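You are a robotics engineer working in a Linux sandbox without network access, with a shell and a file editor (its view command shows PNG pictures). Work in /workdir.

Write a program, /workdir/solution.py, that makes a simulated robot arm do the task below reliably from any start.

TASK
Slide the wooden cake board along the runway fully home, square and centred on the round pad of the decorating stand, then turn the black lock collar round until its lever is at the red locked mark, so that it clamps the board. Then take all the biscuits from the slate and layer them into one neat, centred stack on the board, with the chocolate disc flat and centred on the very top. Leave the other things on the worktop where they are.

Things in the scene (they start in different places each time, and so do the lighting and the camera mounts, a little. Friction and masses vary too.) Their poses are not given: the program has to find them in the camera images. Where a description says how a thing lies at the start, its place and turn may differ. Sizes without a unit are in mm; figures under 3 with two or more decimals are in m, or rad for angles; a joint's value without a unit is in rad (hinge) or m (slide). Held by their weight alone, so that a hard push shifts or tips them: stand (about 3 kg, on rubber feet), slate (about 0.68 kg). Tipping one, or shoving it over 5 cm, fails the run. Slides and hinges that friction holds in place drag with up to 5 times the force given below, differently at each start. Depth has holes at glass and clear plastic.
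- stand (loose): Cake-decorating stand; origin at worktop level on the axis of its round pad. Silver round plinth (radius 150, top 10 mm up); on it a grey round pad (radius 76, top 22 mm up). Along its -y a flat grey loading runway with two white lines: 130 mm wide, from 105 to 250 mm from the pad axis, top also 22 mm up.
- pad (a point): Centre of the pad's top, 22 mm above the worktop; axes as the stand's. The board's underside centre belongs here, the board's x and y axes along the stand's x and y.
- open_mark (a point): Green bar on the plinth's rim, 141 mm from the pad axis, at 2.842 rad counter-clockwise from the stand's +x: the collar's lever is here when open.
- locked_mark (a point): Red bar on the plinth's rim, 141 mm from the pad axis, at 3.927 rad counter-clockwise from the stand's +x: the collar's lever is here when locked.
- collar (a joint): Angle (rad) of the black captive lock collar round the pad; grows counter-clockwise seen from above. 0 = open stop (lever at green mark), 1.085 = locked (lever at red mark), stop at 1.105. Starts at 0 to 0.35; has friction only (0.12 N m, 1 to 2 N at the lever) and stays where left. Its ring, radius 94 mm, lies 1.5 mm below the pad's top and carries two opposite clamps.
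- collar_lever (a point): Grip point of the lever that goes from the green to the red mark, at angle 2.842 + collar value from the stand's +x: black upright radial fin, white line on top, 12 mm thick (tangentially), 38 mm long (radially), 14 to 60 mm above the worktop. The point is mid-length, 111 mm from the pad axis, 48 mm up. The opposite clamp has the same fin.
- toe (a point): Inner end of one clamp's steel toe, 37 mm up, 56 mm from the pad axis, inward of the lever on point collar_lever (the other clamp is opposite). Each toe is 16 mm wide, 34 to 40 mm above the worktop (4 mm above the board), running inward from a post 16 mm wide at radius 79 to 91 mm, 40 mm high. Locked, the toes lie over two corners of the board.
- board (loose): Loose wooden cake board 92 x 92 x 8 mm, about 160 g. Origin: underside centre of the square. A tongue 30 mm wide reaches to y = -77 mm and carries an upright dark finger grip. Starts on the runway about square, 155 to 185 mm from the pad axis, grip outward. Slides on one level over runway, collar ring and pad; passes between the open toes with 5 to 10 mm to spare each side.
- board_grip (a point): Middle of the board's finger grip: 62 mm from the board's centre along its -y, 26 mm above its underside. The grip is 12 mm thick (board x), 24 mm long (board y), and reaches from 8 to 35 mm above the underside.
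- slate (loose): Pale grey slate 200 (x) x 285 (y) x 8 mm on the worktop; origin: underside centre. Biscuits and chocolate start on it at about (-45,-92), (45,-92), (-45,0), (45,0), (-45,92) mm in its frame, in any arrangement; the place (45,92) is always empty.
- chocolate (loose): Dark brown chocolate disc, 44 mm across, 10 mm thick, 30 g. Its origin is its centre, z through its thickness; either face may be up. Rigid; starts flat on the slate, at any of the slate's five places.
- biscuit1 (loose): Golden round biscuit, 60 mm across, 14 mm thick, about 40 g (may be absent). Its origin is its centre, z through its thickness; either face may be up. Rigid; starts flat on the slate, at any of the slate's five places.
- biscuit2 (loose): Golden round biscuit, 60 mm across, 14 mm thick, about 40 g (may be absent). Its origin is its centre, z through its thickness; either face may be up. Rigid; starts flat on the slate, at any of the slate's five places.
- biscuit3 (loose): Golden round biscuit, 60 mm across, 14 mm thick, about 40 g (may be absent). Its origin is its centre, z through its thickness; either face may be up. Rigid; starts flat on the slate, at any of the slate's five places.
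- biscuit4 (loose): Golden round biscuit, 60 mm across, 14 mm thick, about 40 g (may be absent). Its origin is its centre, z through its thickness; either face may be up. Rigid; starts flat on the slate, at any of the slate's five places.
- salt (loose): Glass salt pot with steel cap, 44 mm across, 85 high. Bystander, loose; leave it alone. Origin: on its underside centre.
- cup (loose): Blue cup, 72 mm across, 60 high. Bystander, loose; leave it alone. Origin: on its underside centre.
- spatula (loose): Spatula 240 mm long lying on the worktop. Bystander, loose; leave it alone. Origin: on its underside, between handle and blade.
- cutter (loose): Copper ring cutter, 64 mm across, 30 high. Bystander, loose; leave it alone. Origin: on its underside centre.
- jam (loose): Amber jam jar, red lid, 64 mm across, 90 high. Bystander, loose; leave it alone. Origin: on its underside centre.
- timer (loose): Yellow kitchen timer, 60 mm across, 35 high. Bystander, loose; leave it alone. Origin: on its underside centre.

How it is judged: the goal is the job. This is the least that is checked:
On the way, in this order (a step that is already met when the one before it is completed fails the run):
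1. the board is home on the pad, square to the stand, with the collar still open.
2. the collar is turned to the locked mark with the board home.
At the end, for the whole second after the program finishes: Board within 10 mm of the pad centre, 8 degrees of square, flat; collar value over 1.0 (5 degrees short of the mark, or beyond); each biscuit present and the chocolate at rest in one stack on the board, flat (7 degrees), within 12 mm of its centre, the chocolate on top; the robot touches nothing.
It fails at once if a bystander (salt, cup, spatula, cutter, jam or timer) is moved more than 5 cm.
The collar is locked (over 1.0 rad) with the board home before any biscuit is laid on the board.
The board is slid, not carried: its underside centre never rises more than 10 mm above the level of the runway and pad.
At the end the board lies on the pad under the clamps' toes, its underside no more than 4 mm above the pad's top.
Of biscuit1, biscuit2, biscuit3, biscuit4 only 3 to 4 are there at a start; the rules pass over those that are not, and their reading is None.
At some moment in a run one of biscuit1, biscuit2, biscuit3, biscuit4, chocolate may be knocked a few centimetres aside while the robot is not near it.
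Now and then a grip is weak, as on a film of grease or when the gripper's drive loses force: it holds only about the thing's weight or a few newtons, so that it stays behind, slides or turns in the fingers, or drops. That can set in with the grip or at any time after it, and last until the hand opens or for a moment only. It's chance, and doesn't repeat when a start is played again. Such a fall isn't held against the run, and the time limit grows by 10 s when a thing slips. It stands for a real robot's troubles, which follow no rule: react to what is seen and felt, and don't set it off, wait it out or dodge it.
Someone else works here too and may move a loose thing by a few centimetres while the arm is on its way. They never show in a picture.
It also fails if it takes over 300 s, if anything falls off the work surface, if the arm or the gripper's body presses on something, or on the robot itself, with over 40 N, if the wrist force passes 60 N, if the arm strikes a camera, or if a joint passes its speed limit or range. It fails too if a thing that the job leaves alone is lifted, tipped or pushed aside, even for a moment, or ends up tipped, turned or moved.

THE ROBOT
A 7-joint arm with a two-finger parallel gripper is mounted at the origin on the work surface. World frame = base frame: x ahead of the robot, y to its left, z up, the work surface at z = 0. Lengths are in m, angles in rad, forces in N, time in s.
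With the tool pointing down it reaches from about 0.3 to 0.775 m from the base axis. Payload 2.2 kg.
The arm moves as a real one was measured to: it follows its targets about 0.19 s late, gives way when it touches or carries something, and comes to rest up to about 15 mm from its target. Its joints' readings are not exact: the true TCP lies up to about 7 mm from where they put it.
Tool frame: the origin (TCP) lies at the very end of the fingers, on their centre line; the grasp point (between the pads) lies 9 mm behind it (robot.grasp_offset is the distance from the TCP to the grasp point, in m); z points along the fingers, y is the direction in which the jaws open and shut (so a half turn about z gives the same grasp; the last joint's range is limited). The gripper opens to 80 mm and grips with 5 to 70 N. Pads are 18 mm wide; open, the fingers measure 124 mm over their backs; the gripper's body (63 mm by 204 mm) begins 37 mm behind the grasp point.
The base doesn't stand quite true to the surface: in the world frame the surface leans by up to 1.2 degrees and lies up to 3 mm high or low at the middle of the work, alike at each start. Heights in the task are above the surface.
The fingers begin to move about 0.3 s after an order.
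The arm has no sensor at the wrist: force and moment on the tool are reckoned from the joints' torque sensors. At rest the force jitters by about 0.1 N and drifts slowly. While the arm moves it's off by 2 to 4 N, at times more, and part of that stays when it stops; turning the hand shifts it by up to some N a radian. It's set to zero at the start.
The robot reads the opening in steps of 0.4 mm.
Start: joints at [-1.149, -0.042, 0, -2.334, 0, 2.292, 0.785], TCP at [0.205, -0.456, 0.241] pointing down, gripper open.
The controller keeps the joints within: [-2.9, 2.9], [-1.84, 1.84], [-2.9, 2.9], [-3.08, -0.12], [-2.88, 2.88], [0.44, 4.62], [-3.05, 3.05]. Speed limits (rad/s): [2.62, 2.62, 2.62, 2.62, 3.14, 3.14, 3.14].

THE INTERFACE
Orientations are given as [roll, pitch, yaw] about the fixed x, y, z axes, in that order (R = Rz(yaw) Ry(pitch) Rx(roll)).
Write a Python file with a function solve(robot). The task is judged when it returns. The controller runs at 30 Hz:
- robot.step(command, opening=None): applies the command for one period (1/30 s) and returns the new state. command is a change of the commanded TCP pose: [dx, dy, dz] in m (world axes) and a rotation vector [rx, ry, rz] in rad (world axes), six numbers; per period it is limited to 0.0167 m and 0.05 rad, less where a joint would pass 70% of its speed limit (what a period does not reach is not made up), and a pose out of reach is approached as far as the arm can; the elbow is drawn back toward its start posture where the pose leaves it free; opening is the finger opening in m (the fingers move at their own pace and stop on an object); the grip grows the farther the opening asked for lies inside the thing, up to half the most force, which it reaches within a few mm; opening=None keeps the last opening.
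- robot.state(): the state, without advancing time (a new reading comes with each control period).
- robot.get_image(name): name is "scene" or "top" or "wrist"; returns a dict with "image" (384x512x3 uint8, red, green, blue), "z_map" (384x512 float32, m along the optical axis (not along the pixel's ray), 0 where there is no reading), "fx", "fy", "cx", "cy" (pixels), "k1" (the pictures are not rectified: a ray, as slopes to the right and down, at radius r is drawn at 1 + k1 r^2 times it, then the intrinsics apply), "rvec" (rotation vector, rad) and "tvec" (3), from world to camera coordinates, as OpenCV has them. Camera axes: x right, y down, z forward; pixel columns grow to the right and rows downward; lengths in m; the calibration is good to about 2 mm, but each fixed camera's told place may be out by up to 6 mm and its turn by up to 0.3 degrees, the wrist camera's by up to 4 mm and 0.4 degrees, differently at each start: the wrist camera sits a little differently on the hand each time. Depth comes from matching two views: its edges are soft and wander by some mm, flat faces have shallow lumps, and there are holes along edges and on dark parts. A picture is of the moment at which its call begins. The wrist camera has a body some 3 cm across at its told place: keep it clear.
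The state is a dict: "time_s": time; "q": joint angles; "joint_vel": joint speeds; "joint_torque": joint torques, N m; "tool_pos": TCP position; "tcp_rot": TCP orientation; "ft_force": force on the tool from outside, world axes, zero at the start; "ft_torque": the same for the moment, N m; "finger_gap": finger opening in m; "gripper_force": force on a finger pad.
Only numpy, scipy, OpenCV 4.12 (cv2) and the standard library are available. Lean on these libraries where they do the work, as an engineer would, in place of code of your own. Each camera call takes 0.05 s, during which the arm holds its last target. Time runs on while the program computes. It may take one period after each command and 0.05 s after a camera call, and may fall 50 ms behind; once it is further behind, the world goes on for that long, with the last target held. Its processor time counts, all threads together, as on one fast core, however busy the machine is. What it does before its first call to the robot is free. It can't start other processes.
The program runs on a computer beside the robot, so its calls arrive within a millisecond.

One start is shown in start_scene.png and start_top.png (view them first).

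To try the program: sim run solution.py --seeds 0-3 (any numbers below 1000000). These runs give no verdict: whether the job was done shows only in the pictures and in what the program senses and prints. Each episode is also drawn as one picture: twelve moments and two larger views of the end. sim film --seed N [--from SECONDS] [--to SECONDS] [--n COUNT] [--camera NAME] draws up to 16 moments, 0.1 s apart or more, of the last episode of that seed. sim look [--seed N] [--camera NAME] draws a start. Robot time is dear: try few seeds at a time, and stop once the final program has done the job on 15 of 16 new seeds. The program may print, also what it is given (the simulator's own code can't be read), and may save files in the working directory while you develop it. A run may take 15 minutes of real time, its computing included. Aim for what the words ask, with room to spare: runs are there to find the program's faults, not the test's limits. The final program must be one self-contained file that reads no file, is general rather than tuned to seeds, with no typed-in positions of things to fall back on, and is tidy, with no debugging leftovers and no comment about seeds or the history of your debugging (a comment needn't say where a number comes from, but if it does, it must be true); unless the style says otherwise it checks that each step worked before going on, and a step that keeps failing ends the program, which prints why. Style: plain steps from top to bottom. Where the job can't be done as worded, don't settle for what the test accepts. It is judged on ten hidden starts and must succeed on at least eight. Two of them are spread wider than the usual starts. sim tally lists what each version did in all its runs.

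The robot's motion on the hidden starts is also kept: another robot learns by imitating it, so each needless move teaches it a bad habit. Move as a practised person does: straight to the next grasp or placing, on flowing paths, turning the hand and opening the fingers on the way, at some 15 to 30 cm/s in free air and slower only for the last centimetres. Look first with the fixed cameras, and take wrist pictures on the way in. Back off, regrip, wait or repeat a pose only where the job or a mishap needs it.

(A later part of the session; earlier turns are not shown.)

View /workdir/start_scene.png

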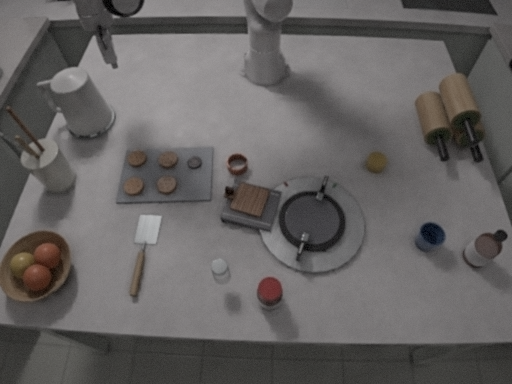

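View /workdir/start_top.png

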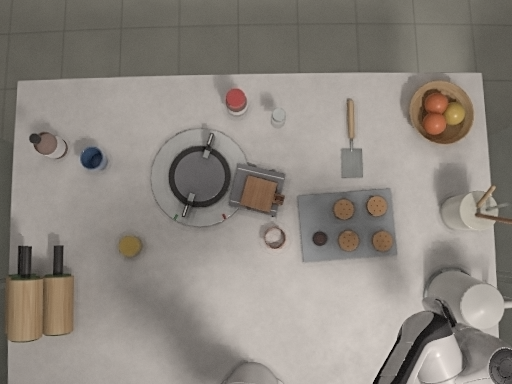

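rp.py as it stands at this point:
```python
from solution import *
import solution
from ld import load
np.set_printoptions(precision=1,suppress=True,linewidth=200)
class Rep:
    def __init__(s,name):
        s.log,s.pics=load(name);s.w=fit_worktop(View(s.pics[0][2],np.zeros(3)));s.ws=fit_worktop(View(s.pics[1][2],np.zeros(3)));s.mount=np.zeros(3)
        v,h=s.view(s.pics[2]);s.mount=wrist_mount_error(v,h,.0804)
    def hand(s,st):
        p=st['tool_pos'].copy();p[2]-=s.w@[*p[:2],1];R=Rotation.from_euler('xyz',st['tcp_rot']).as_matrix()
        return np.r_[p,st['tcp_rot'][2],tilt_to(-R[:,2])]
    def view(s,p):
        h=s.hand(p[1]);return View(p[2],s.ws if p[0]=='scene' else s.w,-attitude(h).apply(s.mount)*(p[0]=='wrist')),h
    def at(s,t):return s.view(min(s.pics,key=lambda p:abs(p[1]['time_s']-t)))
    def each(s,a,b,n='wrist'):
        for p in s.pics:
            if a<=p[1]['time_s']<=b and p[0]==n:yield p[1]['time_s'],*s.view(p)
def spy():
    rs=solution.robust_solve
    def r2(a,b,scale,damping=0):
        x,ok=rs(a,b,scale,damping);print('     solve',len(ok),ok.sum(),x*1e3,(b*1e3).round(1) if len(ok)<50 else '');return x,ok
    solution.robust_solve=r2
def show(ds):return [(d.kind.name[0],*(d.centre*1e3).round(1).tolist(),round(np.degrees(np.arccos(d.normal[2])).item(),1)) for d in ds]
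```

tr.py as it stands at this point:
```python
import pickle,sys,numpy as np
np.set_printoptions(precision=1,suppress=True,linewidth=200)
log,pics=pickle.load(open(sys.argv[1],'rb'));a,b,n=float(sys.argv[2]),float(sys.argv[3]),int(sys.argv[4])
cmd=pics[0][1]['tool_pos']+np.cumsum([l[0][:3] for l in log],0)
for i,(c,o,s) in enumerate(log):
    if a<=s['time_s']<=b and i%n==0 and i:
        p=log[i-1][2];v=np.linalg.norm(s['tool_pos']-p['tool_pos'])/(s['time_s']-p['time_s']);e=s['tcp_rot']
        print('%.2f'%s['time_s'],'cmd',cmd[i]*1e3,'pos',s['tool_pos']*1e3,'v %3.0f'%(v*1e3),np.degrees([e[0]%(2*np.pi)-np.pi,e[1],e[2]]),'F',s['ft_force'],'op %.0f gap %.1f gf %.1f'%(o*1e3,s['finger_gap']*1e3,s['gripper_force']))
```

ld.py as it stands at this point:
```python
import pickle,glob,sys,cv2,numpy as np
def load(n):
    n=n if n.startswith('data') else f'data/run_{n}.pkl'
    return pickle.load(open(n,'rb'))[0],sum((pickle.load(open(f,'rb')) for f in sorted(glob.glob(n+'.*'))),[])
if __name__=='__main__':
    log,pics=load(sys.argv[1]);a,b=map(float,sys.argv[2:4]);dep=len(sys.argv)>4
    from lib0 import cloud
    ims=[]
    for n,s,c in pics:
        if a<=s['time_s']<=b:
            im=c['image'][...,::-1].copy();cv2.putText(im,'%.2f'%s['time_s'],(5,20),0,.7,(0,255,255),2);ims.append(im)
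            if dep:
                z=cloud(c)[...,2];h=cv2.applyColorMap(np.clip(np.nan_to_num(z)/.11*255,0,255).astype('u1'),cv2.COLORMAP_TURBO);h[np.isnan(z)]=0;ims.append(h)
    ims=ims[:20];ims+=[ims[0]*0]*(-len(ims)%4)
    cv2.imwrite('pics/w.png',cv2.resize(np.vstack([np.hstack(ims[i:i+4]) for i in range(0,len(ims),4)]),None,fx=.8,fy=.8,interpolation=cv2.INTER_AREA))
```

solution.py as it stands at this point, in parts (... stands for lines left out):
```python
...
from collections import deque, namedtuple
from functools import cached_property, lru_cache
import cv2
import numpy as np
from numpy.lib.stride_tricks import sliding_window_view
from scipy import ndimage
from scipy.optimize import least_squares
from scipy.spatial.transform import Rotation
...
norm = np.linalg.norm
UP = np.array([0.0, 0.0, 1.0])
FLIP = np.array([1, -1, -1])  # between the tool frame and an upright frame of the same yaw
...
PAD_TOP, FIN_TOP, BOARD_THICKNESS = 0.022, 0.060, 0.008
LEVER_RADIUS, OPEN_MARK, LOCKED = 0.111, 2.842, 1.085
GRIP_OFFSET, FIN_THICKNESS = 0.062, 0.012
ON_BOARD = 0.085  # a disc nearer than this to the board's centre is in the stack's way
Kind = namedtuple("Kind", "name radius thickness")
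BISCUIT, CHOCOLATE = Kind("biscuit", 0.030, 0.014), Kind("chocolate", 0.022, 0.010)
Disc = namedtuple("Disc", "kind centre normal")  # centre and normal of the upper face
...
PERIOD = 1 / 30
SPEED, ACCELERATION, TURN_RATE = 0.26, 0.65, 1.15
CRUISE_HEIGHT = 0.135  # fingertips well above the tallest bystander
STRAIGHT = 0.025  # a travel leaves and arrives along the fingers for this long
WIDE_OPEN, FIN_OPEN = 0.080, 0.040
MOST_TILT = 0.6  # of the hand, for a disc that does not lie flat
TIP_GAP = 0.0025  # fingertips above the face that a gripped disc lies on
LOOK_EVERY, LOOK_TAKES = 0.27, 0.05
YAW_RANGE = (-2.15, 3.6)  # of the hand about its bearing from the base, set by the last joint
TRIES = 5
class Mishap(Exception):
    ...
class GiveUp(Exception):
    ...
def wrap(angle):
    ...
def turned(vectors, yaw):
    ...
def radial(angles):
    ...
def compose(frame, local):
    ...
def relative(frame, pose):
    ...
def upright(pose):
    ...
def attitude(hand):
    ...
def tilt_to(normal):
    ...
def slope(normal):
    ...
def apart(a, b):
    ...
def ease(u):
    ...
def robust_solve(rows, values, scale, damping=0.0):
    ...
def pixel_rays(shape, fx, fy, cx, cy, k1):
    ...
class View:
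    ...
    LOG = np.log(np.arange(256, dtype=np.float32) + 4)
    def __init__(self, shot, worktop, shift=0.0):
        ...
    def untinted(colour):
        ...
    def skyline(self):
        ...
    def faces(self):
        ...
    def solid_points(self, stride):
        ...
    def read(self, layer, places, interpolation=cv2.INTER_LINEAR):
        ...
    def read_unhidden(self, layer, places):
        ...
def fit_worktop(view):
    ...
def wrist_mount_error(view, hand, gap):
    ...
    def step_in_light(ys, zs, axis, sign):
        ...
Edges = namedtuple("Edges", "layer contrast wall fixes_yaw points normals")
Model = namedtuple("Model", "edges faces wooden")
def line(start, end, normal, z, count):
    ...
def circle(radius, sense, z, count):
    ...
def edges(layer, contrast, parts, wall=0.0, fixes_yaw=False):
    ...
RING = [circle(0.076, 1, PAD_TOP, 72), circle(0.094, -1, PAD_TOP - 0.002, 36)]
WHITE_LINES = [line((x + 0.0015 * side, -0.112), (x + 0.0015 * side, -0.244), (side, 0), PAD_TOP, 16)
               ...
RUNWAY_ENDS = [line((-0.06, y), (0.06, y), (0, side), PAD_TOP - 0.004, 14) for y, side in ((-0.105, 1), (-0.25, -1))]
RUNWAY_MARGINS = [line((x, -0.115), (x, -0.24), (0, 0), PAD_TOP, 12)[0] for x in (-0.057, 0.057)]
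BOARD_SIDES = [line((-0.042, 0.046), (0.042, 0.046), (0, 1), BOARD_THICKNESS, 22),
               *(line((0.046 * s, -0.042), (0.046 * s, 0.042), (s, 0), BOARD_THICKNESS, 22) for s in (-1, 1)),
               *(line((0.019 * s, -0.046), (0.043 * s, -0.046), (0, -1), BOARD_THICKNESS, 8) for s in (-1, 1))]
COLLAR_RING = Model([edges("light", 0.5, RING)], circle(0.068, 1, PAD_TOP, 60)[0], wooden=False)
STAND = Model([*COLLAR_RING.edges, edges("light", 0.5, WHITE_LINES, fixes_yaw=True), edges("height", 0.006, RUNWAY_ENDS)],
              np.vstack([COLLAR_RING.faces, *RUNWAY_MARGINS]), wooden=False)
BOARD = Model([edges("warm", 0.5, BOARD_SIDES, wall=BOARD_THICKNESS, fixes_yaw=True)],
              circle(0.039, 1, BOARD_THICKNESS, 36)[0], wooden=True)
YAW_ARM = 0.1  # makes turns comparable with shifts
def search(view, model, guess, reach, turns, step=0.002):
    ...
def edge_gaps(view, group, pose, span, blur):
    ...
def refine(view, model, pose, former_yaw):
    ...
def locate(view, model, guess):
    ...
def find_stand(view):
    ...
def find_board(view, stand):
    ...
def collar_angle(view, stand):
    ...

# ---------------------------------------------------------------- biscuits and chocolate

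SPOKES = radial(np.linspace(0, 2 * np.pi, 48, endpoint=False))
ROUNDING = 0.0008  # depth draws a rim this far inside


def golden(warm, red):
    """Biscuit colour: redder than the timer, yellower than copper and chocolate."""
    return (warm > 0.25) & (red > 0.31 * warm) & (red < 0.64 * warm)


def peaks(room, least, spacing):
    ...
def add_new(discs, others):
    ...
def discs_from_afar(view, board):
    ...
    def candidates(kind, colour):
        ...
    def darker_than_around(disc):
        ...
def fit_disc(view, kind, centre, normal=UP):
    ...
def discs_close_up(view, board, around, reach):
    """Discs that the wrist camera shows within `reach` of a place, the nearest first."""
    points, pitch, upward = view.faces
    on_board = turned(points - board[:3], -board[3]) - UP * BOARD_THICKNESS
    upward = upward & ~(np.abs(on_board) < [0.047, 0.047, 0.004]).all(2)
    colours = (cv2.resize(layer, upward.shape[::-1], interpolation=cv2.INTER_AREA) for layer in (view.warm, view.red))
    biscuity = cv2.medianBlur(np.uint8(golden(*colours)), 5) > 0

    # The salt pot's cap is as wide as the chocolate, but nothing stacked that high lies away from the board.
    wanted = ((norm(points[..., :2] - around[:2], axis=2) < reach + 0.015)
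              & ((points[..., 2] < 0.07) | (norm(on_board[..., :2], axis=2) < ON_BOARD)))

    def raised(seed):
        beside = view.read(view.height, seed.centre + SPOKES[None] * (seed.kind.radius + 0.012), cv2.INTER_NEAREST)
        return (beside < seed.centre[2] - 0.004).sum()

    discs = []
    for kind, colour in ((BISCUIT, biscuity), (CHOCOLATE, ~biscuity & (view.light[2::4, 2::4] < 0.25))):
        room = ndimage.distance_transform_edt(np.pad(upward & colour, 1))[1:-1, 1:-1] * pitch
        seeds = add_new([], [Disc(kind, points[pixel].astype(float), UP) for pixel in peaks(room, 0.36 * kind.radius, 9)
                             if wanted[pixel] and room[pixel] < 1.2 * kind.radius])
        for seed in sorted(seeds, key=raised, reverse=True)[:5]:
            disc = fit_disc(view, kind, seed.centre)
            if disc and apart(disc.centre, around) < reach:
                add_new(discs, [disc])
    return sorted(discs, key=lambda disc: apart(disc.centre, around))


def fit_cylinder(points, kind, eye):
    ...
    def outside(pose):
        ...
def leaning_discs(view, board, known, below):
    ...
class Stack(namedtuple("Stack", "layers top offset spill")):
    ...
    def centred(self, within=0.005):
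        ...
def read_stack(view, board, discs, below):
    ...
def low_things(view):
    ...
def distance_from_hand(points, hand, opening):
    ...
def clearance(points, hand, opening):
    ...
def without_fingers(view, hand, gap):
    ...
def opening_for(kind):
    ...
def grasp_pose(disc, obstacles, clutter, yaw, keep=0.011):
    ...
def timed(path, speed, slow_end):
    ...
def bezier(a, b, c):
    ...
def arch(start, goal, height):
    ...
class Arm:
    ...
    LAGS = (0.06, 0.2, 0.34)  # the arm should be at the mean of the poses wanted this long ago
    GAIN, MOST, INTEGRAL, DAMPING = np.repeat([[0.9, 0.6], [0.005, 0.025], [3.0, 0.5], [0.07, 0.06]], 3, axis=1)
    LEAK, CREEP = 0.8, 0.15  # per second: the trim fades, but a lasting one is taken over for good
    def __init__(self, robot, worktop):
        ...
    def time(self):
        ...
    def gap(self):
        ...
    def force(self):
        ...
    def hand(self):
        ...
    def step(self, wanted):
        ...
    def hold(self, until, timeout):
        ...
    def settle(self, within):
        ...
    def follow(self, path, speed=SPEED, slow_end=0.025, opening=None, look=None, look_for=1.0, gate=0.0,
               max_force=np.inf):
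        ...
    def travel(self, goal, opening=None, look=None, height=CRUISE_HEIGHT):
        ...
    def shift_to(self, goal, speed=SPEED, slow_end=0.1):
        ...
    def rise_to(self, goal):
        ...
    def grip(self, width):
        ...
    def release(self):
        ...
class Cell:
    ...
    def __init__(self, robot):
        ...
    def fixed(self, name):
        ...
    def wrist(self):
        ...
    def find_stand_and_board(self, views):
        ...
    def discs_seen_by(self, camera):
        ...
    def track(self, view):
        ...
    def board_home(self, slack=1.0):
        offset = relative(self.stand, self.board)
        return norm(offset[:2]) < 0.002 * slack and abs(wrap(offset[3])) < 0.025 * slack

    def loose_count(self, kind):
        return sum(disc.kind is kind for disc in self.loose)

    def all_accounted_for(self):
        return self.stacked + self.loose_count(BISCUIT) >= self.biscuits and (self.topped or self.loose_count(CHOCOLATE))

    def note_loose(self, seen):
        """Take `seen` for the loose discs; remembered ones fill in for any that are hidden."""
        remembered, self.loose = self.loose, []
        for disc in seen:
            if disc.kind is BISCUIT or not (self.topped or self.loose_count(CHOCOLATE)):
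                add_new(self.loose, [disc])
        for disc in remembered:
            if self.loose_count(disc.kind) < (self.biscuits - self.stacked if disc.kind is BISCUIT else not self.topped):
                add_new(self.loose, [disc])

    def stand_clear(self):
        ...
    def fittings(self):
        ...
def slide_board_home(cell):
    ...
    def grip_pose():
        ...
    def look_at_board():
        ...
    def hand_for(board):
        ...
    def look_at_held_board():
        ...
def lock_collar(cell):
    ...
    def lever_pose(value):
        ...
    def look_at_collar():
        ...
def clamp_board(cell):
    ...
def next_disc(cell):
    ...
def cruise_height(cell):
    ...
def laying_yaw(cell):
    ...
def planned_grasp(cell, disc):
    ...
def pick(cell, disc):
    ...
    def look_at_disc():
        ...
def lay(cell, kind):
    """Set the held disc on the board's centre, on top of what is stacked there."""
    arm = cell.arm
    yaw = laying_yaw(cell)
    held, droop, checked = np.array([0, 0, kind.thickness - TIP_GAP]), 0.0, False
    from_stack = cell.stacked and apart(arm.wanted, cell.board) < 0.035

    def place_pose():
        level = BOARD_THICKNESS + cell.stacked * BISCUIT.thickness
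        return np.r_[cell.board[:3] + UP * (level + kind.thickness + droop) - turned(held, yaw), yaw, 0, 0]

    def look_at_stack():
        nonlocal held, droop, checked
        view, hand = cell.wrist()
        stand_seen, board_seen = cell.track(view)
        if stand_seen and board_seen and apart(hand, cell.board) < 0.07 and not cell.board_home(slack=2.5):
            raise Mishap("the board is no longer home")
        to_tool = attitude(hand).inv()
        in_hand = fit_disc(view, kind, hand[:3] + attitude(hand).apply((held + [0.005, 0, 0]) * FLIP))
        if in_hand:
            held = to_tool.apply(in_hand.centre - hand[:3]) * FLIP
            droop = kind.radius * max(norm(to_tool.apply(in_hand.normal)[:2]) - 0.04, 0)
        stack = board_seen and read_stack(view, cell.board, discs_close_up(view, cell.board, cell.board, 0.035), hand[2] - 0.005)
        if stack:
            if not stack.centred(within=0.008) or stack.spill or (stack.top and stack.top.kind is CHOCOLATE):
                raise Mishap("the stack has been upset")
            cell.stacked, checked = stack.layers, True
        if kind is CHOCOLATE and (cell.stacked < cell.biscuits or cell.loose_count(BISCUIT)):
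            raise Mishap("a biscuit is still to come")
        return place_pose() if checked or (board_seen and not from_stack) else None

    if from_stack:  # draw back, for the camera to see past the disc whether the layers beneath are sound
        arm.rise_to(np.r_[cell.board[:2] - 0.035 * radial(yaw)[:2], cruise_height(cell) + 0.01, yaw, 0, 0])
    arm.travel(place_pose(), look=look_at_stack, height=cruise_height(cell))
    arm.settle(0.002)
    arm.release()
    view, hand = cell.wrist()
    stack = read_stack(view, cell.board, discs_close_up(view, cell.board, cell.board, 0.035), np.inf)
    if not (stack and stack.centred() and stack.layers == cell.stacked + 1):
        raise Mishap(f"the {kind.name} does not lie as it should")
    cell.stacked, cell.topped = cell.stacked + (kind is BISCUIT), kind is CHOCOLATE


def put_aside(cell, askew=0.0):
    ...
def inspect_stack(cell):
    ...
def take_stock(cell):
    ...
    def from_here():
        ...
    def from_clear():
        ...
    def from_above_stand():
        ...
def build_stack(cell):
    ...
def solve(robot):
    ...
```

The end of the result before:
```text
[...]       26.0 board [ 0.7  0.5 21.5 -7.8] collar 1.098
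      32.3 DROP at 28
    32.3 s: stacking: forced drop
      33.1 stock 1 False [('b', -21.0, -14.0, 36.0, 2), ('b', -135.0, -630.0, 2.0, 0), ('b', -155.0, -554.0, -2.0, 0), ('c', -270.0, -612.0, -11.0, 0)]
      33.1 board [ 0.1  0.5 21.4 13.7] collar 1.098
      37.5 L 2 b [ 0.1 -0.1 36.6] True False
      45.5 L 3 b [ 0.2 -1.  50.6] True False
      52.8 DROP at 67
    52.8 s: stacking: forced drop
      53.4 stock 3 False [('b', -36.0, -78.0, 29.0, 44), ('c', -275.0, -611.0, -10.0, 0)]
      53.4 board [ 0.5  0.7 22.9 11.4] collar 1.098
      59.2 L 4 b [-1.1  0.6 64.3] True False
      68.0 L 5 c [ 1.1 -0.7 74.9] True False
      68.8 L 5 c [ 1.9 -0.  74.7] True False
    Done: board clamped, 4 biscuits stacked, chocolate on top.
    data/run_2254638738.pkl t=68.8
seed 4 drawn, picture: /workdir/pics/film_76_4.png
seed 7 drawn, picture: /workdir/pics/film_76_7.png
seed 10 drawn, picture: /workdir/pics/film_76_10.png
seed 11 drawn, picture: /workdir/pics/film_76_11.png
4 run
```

```bash
cd /workdir; cat > t14.py <<'E'
from rp import *
import sys
r=Rep(sys.argv[1]);v,h=r.at(0);s=find_stand(v);b=find_board(v,s);s0=s.copy();b0=b.copy()
for t,v,h in r.each(1,float(sys.argv[2])):
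    s2=locate(v,STAND,s);b2=locate(v,BOARD,b if t<4 else np.r_[s[:2],.022,s[3]])
    ds=discs_close_up(v,b2,b2,.035) if b2 is not None and t>14 else []
    print('%.2f'%t,s2 is not None and (s2-s0)*1e3,s2 is not None and s2[3]!=s[3],b2 is not None and (b2-s0)*1e3,s2 is not None and collar_angle(v,s2),show(ds))
    s=s if s2 is None else s2
E
OPENBLAS_NUM_THREADS=1 python3 t14.py 2254638738 26.5;python3 tr.py data/run_2233958536.pkl 3.4 9 5; python3 ld.py 2254638738 22.5 26
```

View /workdir/pics/w.png

```text
3.03 False False False False []
3.32 [13.4 -5.6  2.6 -0.9] True [  18.1 -169.1   23.6    3.7] None []
3.60 [11.3 -5.5  4.   5.4] True [  18.4 -169.    23.9   -2.2] None []
4.95 False False False False []
5.23 False False False False []
5.52 False False False False []
5.80 [11.6  0.4  3.9  0.7] True [ 15.4 -64.3  24.1   5.4] None []
6.08 [10.8 -0.6  4.3  9.1] True [ 12.9 -37.5  25.   13.6] None []
6.37 [12.3 -0.9  3.9  9.1] False [  9.9 -10.1  25.5  14.1] None []
6.72 [12.5 -1.1  3.6  9.1] False [11.5 -1.2 25.  11.5] None []
8.67 [ 12.9  -3.    4.  -21.5] True [13.4 -3.  25.6  5.8] 0.1860000000000003 []
8.95 [ 11.8  -3.1   3.  -21.5] False [12.5 -3.  25.   4.3] 0.1830000000000003 []
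9.23 [ 11.3  -1.3   3.3 -21.5] False [11.6 -2.  25.4 17.1] 0.1950000000000003 []
12.05 [11.6 -0.5  3.2 -4.2] True [ 12.2  -0.6  25.  -21.5] 1.0620000000000012 []
12.60 [11.6 -0.5  3.3 -4.7] True [12.  -0.3 24.6 -4.2] 1.1010000000000013 []
14.87 False False False False []
15.15 False False False False []
15.43 False False False False []
18.55 [13.3 -3.1  4.7 -1. ] True [14.5 -1.8 23.2 -4.7] 1.107000000000001 []
20.10 [14.7 -4.8  4.1 -6. ] True [15.3 -4.1 25.  10.2] 1.095000000000001 []
20.97 [ 13.7  -3.6   3.4 -20.2] True [14.1 -5.4 24.5 16.3] 1.1160000000000012 []
21.25 [ 13.4  -3.    3.5 -18.8] True [13.7 -2.6 24.2 16.1] 1.1160000000000012 []
21.53 [11.7 -3.   3.5 -5. ] True [13.3 -1.1 24.2 29.1] None []
23.52 [12.  -2.6  3.5  4.1] True [12.8 -2.8 24.3 31.1] None []
23.80 [12.6 -3.3  3.7 13.4] True [13.5 -2.9 25.1 37.6] None [('b', 597.5, 173.6, 142.4, 1.7)]
24.08 [12.3 -2.9  3.7 13.4] False [13.1 -2.7 25.7 34.8] None [('b', 603.4, 196.7, 89.3, 1.2)]
25.00 [11.6 -1.5  5.  13.4] False [11.5 -1.7 26.  27.1] None []
25.92 [13.6 -4.7  3.4 13.4] False [14.2 -4.1 25.4  6.9] None [('b', 609.5, 196.0, 46.5, 1.9)]
3.42 cmd [469.1  51.3  62.4] pos [453.2  52.9  94.6] v 205 [ 0.2 -0.1 80.7] F [ 2.2 -1.1  0.8] op 40 gap 40.0 gf 0.0
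3.63 cmd [468.8  60.6  49.9] pos [460.5  53.6  61.9] v 120 [ 0.6 -0.2 80.7] F [ 4.2 -2.6  0.6] op 40 gap 40.0 gf 0.0
3.80 cmd [467.2  57.7  42.8] pos [462.   55.5  50.7] v  52 [ 0.6 -0.2 80.8] F [ 3.4 -2.2  2. ] op 40 gap 40.0 gf 0.0
3.97 cmd [468.   56.3  43.6] pos [461.4  57.6  45.9] v  20 [ 0.6 -0.1 80.8] F [ 3.8 -2.   1.3] op 4 gap 40.0 gf 0.0
4.13 cmd [466.7  58.9  43.1] pos [461.8  55.5  44.9] v   9 [ 0.4 -0.  80.7] F [ 3.4 -1.7  0.3] op 4 gap 40.0 gf 0.0
4.30 cmd [466.4  57.7  43.4] pos [461.8  56.2  44.8] v   8 [ 0.4  0.1 80.8] F [ 3.4 -1.1  0.3] op 4 gap 30.9 gf 0.0
4.47 cmd [465.9  58.   43.6] pos [461.9  56.2  44.7] v   5 [ 0.4  0.2 80.9] F [ 2.7 -2.   0.7] op 4 gap 14.3 gf 0.1
4.63 cmd [466.5  65.2  43.8] pos [462.1  56.2  44.7] v   3 [ 0.3  0.2 80.8] F [ 2.2 -2.6  0.4] op 4 gap 11.9 gf 34.8
4.80 cmd [471.   89.6  43.6] pos [462.5  60.8  45. ] v  60 [ 0.2  0.2 80.9] F [ 2.  -5.1  0.5] op 4 gap 11.9 gf 4.3
5.02 cmd [473.7 107.8  41.4] pos [466.3  86.2  46.4] v 132 [-0.3 -0.1 81.1] F [ 3.2 -2.5  0.2] op 4 gap 6.7 gf 0.0
5.18 cmd [473.5 101.3  43.2] pos [468.4 103.7  44.7] v  72 [-0.4 -0.2 81.3] F [ 2.5 -1.6 -0.9] op 28 gap 4.0 gf 0.0
5.35 cmd [472.9 107.5  44.2] pos [469.9 104.2  43.7] v  25 [-0.4 -0.2 81. ] F [ 2.7 -1.6  0.1] op 28 gap 5.1 gf 0.0
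5.52 cmd [471.6 105.9  47.3] pos [470.5 103.3  43.9] v  10 [-0.5 -0.2 80.8] F [ 3.1 -0.9  0.3] op 28 gap 19.8 gf 0.0
5.68 cmd [471.5 104.   69.3] pos [470.4 104.9  44.1] v   8 [-0.4 -0.2 80.6] F [ 1.4 -2.4  0.1] op 28 gap 27.3 gf 0.0
5.85 cmd [468.2 105.4 108.4] pos [472.6 103.9  54.2] v 117 [-0.1 -0.1 80.4] F [ 3.4 -2.1 -3.4] op 28 gap 27.7 gf 0.0
6.02 cmd [463.2 106.9 135.5] pos [476.7 102.7  87.4] v 244 [-0.2  0.1 80.3] F [ 3.4 -2.  -2.4] op 28 gap 27.7 gf 0.0
6.18 cmd [461.9 104.6 136.6] pos [476.6 104.5 125.3] v 189 [-0.5  0.1 80.3] F [ 3.6 -1.9 -0.4] op 28 gap 27.7 gf 0.0
6.40 cmd [464.6  96.  137.8] pos [469.4 104.  138. ] v  33 [-0.6  0.1 80.4] F [ 3.5 -0.9  0.6] op 28 gap 27.7 gf 0.0
6.62 cmd [462.9  65.8 121.5] pos [467.1  95.3 135. ] v  94 [-0.1  0.3 80.6] F [ 3.5 -0.1  0.6] op 40 gap 27.7 gf 0.0
6.83 cmd [464.8  62.4  81.3] pos [463.4  66.6 121.1] v 154 [ 0.2  0.4 80.4] F [ 2.7 -2.1  1.2] op 40 gap 28.1 gf 0.0
7.05 cmd [468.2  55.5  62. ] pos [460.   59.3  84.1] v 191 [ 0.5  0.2 80.3] F [ 2.5 -1.5  0.3] op 40 gap 39.6 gf 0.0
7.22 cmd [469.5  57.6  51.6] pos [459.6  58.1  64.1] v  82 [ 0.6  0.1 80.2] F [ 3.  -1.7  0.8] op 40 gap 40.0 gf 0.0
7.38 cmd [469.3  58.6  43.6] pos [461.9  57.6  54.3] v  53 [ 0.6 -0.  80.1] F [ 2.5 -1.   1.5] op 40 gap 40.0 gf 0.0
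7.55 cmd [469.5  58.5  43.5] pos [462.5  58.   46.8] v  37 [ 0.5 -0.1 80.1] F [ 1.5 -2.8  1.1] op 4 gap 40.0 gf 0.0
7.72 cmd [469.   58.7  44.2] pos [463.2  58.1  44.3] v   7 [ 0.6 -0.1 80.1] F [ 2.9 -2.5  0.9] op 4 gap 40.0 gf 0.0
7.88 cmd [468.3  58.5  43.9] pos [463.9  58.3  44.6] v   1 [ 0.5 -0.1 80.2] F [ 2.3 -2.6  0.3] op 4 gap 36.4 gf 0.0
8.05 cmd [468.   58.5  44.1] pos [463.9  58.3  44.6] v   1 [ 0.5 -0.1 80.2] F [ 2.3 -2.3  0.6] op 4 gap 21.0 gf 0.0
8.22 cmd [467.1  60.2  44. ] pos [464.2  58.4  44.7] v   0 [ 0.4 -0.1 80.2] F [ 2.3 -2.1  0.3] op 4 gap 11.9 gf 34.6
8.38 cmd [470.9  80.   44.5] pos [464.1  59.5  44.8] v  20 [ 0.4 -0.  80.4] F [ 3.1 -3.7  0. ] op 4 gap 11.9 gf 34.6
8.60 cmd [475.2 101.4  43.8] pos [465.7  78.2  45.1] v 125 [ 0.1 -0.1 80.8] F [ 2.2 -3.8 -0.8] op 4 gap 11.9 gf 34.6
8.82 cmd [476.9 122.5  42.9] pos [470.2 102.9  45.5] v 100 [-0.4 -0.3 80.3] F [ 3.3 -3.9  0.1] op 4 gap 11.9 gf 34.6
8.98 cmd [480.5 145.8  42.4] pos [472.8 118.3  45.8] v 103 [-0.4 -0.4 79.9] F [ 3.2 -5.2  1.5] op 4 gap 11.9 gf 34.6
```

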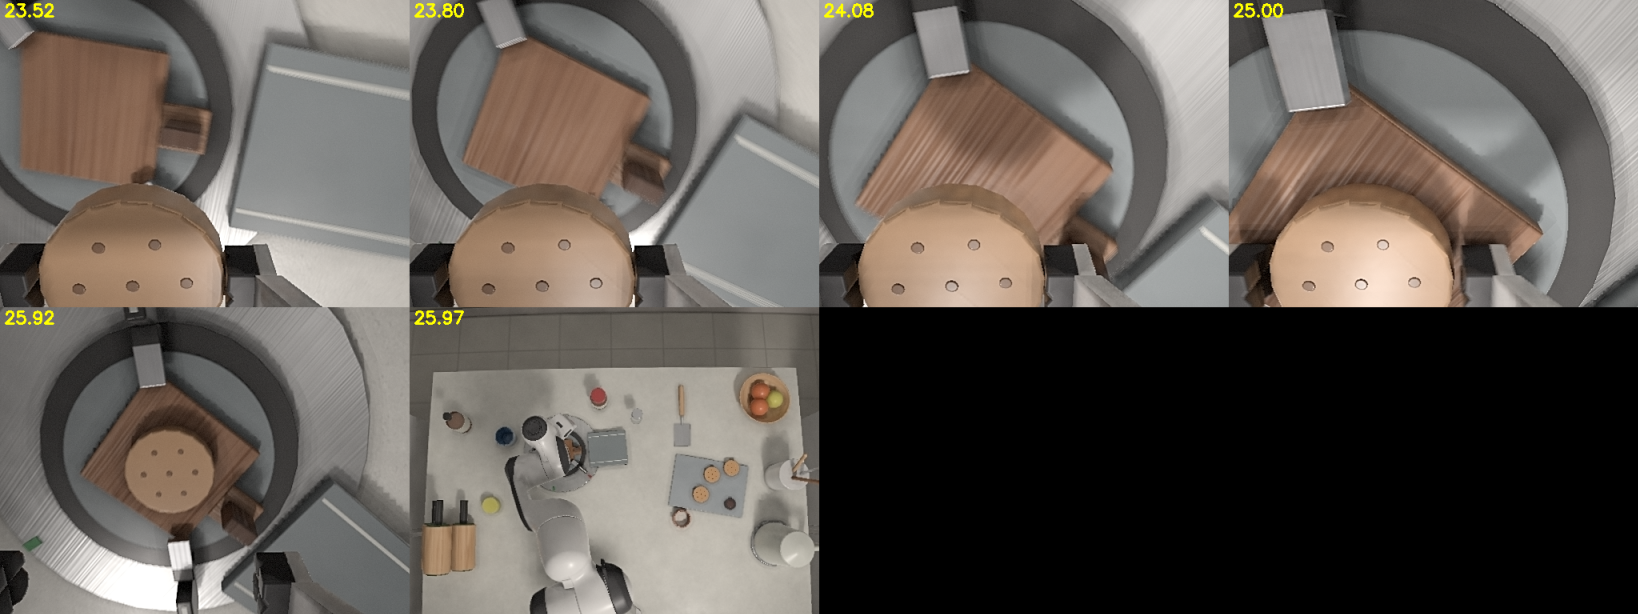

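```bash
cd /workdir; cat > t15.py <<'E'
from rp import *
import glob,re
r=Rep('2254638738');v,h=r.at(25.0);b=np.r_[h[:2],.0255,0.]
print(show([fit_disc(v,BISCUIT,h[:3]+turned([.005,0,.0115],h[3]))]))
print(v.warm[330,160],v.red[330,160],v.warm[340,120],v.red[340,120])
# every after-release picture of the recent runs
for n in('2254638738','2233958536','2263231454','2232664013','1948919375','1951441573','2046177016','2042147496'):
    r=Rep(n);v,h=r.at(0);s=find_stand(v);out=[]
    for p in r.pics:
        if p[0]!='wrist' or p[1]['time_s']<14:continue
        v,h=r.view(p)
        if apart(h,s)<.03 and h[2]<.095 and p[1]['gripper_force']<1 and abs(p[1]['joint_vel']).max()<.06:
            kind=BISCUIT if p[1]['finger_gap']>.062 else CHOCOLATE
            d=fit_disc(v,kind,h[:3]+turned([.005,0,kind.thickness-.0025],h[3]))
            e=discs_close_up(v,np.r_[h[:2],.024,s[3]],h,.035)
            out.append((round(p[1]['time_s'],1),d and round(apart(d.centre,h)*1e3,1).item(),len(e)))
    print(n,out)
E
OPENBLAS_NUM_THREADS=1 python3 t15.py
```

```text
[('b', 607.7, 198.1, 46.9, 1.6)]
0.2107892 0.11470127 0.27504444 0.14191008
2254638738 [(25.0, 0.6, 0), (37.5, 1.5, 1), (45.5, 0.2, 1), (59.2, 2.4, 1), (68.0, 0.5, 1)]
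2233958536 [(29.7, 1.6, 1), (40.8, 1.2, 1), (51.9, 1.4, 1), (59.8, 1.7, 1)]
2263231454 [(23.4, 0.4, 1), (36.8, 0.5, 1), (65.7, 1.0, 1), (71.0, 0.8, 1), (77.6, 0.5, 1), (85.2, 0.5, 1), (93.0, 0.7, 1)]
2232664013 [(19.5, 1.3, 1), (36.0, 0.8, 1), (51.0, 0.6, 1)]
1948919375 [(20.8, 0.3, 1), (27.9, 0.3, 1), (35.2, 0.5, 1), (43.4, 0.5, 1), (51.5, 0.6, 1)]
1951441573 [(20.6, 1.6, 1), (28.1, 1.6, 1), (36.1, 1.4, 1), (44.2, 1.8, 1)]
2046177016 [(21.2, 1.0, 1), (32.2, 0.9, 1), (53.4, 2.9, 1), (61.0, 1.0, 1), (69.0, 1.1, 1)]
2042147496 [(23.2, 1.2, 1), (33.7, 1.3, 1), (40.5, 1.5, 1), (60.6, 1.1, 1), (71.0, 1.6, 1)]
```

```bash
cd /workdir; cat part1.py part2.py part3.py > old_solution.py; cat > e.py <<'E'
def rep(a,b,n=1):
    global s
    assert s.count(a)==n,(a,s.count(a))
    s=s.replace(a,b)
s=open('part1.py').read()
rep('''def golden(warm, red):''','''def golden(warm, red, palest=0.25):''')
rep('''(warm > 0.25) & (red > 0.31''','''(warm > palest) & (red > 0.31''')
rep('''    colours = (cv2.resize(layer, upward.shape[::-1], interpolation=cv2.INTER_AREA) for layer in (view.warm, view.red))
    biscuity = cv2.medianBlur(np.uint8(golden(*colours)), 5) > 0
''','''    warm, red = (cv2.resize(layer, upward.shape[::-1], interpolation=cv2.INTER_AREA) for layer in (view.warm, view.red))
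    # Glare makes a biscuit pale; a pale face is tried as either kind, and its size decides.
    maybe_biscuit, biscuit = (cv2.medianBlur(np.uint8(golden(warm, red, palest)), 5) > 0 for palest in (0.14, 0.25))
''')
rep('''((BISCUIT, biscuity), (CHOCOLATE, ~biscuity &''','''((BISCUIT, maybe_biscuit), (CHOCOLATE, ~biscuit &''')
open('part1.py','w').write(s)
s=open('part3.py').read()
rep('slack=2.5','slack=3',3)
rep('''    stack = read_stack(view, cell.board, discs_close_up(view, cell.board, cell.board, 0.035), np.inf)
''','''    laid = fit_disc(view, kind, hand[:3] + turned(held + [0.005, 0, 0], yaw))
    stack = laid and read_stack(view, cell.board, [laid], np.inf)
''')
open('part3.py','w').write(s)
E
python3 e.py; cat part1.py part2.py part3.py > solution.py
cat > t16.py <<'E'
from rp import *
import old_solution as O, time
for n in('2254638738','2233958536','2263231454','2232664013','1948919375','1951441573','2046177016','2042147496','2071352884'):
    r=Rep(n);v,h=r.at(0);s=find_stand(v);b=np.r_[s[:2],.022,s[3]];tot=0;T=0;k=0
    for t,v,h in r.each(14,200):
        b2=locate(v,BOARD,b);b=b if b2 is None else b2
        t0=time.process_time();A=show(discs_close_up(v,b,h,.2));T+=time.process_time()-t0;k+=1;B=show(O.discs_close_up(v,b,h,.2));tot+=len(B)
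        m=lambda x,L:any(x[0]==y[0] and norm(np.subtract(x[1:4],y[1:4]))<3 for y in L)
        new=[x for x in A if not m(x,B)];lost=[x for x in B if not m(x,A)]
        if new or lost:print(n,'%.1f'%t,'new',new,'lost',lost)
    print(n,tot,T/k)
E
OPENBLAS_NUM_THREADS=1 python3 t16.py
```

```text
2254638738 21.0 new [('b', 581.8, 99.8, 42.9, 8.1)] lost []
2254638738 25.0 new [('b', 607.8, 198.1, 46.9, 1.5)] lost []
2254638738 32.2 new [('b', 587.7, 138.3, 130.6, 1.5)] lost []
2254638738 52 0.010507879784313712
2233958536 24.2 new [('b', 599.0, 78.4, 20.1, 2.1)] lost []
2233958536 35.8 new [('b', 501.6, 277.1, 49.4, 1.1)] lost []
2233958536 47.0 new [('b', 503.1, 277.9, 63.2, 1.1)] lost []
2233958536 58.6 new [('b', 502.6, 277.8, 77.3, 0.9)] lost []
2233958536 55 0.010250686250000094
2263231454 97 0.011636367779069762
2232664013 48 0.010212311914893552
1948919375 38.0 new [('b', 362.2, -386.2, 19.3, 0.9)] lost []
1948919375 35 0.00974768375675675
1951441573 38 0.00950613594594607
2046177016 46.0 new [('b', 521.9, 201.0, 43.0, 12.3)] lost []
2046177016 51.8 new [('b', 507.2, 197.4, 144.8, 9.3)] lost []
2046177016 75 0.010601345322580584
2042147496 59 0.01074249912068959
2071352884 97 0.011959211962962976
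```

```bash
cd /workdir; awk 'length>120{print FILENAME":"FNR": "length": "$0}' part1.py part2.py part3.py; python3 - <<'E'
import ast,re
s=open('solution.py').read();t=ast.parse(s)
names=set()
for n in ast.walk(t):
    if isinstance(n,(ast.FunctionDef,ast.ClassDef)):names.add(n.name)
    if isinstance(n,ast.Name) and isinstance(n.ctx,ast.Store):names.add(n.id)
    if isinstance(n,ast.alias):names.add(n.asname or n.name)
    if isinstance(n,ast.Attribute) and isinstance(n.ctx,ast.Store):names.add(n.attr)
print([n for n in names if len(re.findall(r'\b'+n+r'\b',s))<2])
for f in ast.walk(t):
    if isinstance(f,ast.FunctionDef):
        st={n.id for n in ast.walk(f) if isinstance(n,ast.Name) and isinstance(n.ctx,ast.Store)}|{a.arg for a in f.args.args}
        ld={n.id for n in ast.walk(f) if isinstance(n,ast.Name) and isinstance(n.ctx,ast.Load)}
        if st-ld-{'_','self'}:print(f.name,st-ld)
E
```

```text
part1.py:240: 122: STAND = Model([*COLLAR_RING.edges, edges("light", 0.5, WHITE_LINES, fixes_yaw=True), edges("height", 0.006, RUNWAY_ENDS)],
part1.py:300: 121:         groups = [group for k, group in enumerate(groups) if agree[owner == k].sum() >= max(6, 0.4 * (owner == k).sum())]
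part3.py:69: 121:         return self.stacked + self.loose_count(BISCUIT) >= self.biscuits and (self.topped or self.loose_count(CHOCOLATE))
part3.py:78: 121:             if self.loose_count(disc.kind) < (self.biscuits - self.stacked if disc.kind is BISCUIT else not self.topped):
part3.py:148: 121:     arm.follow(path, speed=0.11, slow_end=0.015, look=look_at_held_board, look_for=1.6, max_force=14 + 5 * abs(start[3]))
part3.py:293: 129:         stack = board_seen and read_stack(view, cell.board, discs_close_up(view, cell.board, cell.board, 0.035), hand[2] - 0.005)
[]
look_at_stack {'droop'}
```

```bash
cd /workdir; cat > e.py <<'E'
def rep(a,b,n=1):
    global s
    assert s.count(a)==n,(a,s.count(a))
    s=s.replace(a,b)
s=open('part1.py').read()
rep('''edges("light", 0.5, WHITE_LINES, fixes_yaw=True), edges("height", 0.006, RUNWAY_ENDS)],
              np.vstack''','''edges("light", 0.5, WHITE_LINES, fixes_yaw=True),
               edges("height", 0.006, RUNWAY_ENDS)], np.vstack''')
rep('''for k, group in enumerate(groups) if agree[owner''','''for k, group in enumerate(groups)
                  if agree[owner''')
open('part1.py','w').write(s)
s=open('part3.py').read()
rep('''    def all_accounted_for(self):
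        return self.stacked + self.loose_count(BISCUIT) >= self.biscuits and (self.topped or self.loose_count(CHOCOLATE))
''','''    def missing(self, kind):
        """Whether a disc of this kind is neither stacked nor known to lie loose."""
        return self.loose_count(kind) < (self.biscuits - self.stacked if kind is BISCUIT else not self.topped)

    def all_accounted_for(self):
        return not (self.missing(BISCUIT) or self.missing(CHOCOLATE))
''')
rep('''if disc.kind is BISCUIT or not (self.topped or self.loose_count(CHOCOLATE)):''','''if disc.kind is BISCUIT or self.missing(CHOCOLATE):''')
rep('''if self.loose_count(disc.kind) < (self.biscuits - self.stacked if disc.kind is BISCUIT else not self.topped):''','''if self.missing(disc.kind):''')
rep('''look_for=1.6, max_force''','''look_for=1.6,
               max_force''')
rep('''        stack = board_seen and read_stack(view, cell.board, discs_close_up(view, cell.board, cell.board, 0.035), hand[2] - 0.005)
''','''        discs = discs_close_up(view, cell.board, cell.board, 0.035)
        stack = board_seen and read_stack(view, cell.board, discs, hand[2] - 0.005)
''')
open('part3.py','w').write(s)
E
python3 e.py; cat part1.py part2.py part3.py > solution.py; awk 'length>120' solution.py; sim run solution.py --seeds 200-203
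```

```text
seed 200: ran (47.47 s, 0.15 s of it while the program computed)
  peaks (forces smoothed over 0.04 s; joint_speed as a share of its limit): {'wrist_N': 11.08, 'joint_speed': 0.45}
  printed:
    Done: board clamped, 3 biscuits stacked, chocolate on top.
seed 201: ran (50.44 s, 0.16 s of it while the program computed)
  peaks (forces smoothed over 0.04 s; joint_speed as a share of its limit): {'wrist_N': 9.23, 'joint_speed': 0.48}; upsets: ['biscuit3 knocked at 11.5 s']
  printed:
    Done: board clamped, 4 biscuits stacked, chocolate on top.
seed 202: ran (59.73 s, 0.14 s of it while the program computed)
  peaks (forces smoothed over 0.04 s; joint_speed as a share of its limit): {'wrist_N': 11.25, 'joint_speed': 0.43}; upsets: ['biscuit1 knocked at 38.1 s']
  printed:
    40.6 s: stacking: a biscuit has come off the stack
    Done: board clamped, 3 biscuits stacked, chocolate on top.
seed 203: ran (51.88 s, 0.16 s of it while the program computed)
  peaks (forces smoothed over 0.04 s; joint_speed as a share of its limit): {'wrist_N': 12.0, 'joint_speed': 0.44}; upsets: ['chocolate knocked at 15.7 s']
  printed:
    Done: board clamped, 4 biscuits stacked, chocolate on top.
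seed 200 drawn, picture: /workdir/pics/film_80_200.png
seed 201 drawn, picture: /workdir/pics/film_80_201.png
seed 202 drawn, picture: /workdir/pics/film_80_202.png
seed 203 drawn, picture: /workdir/pics/film_80_203.png
4 run
```

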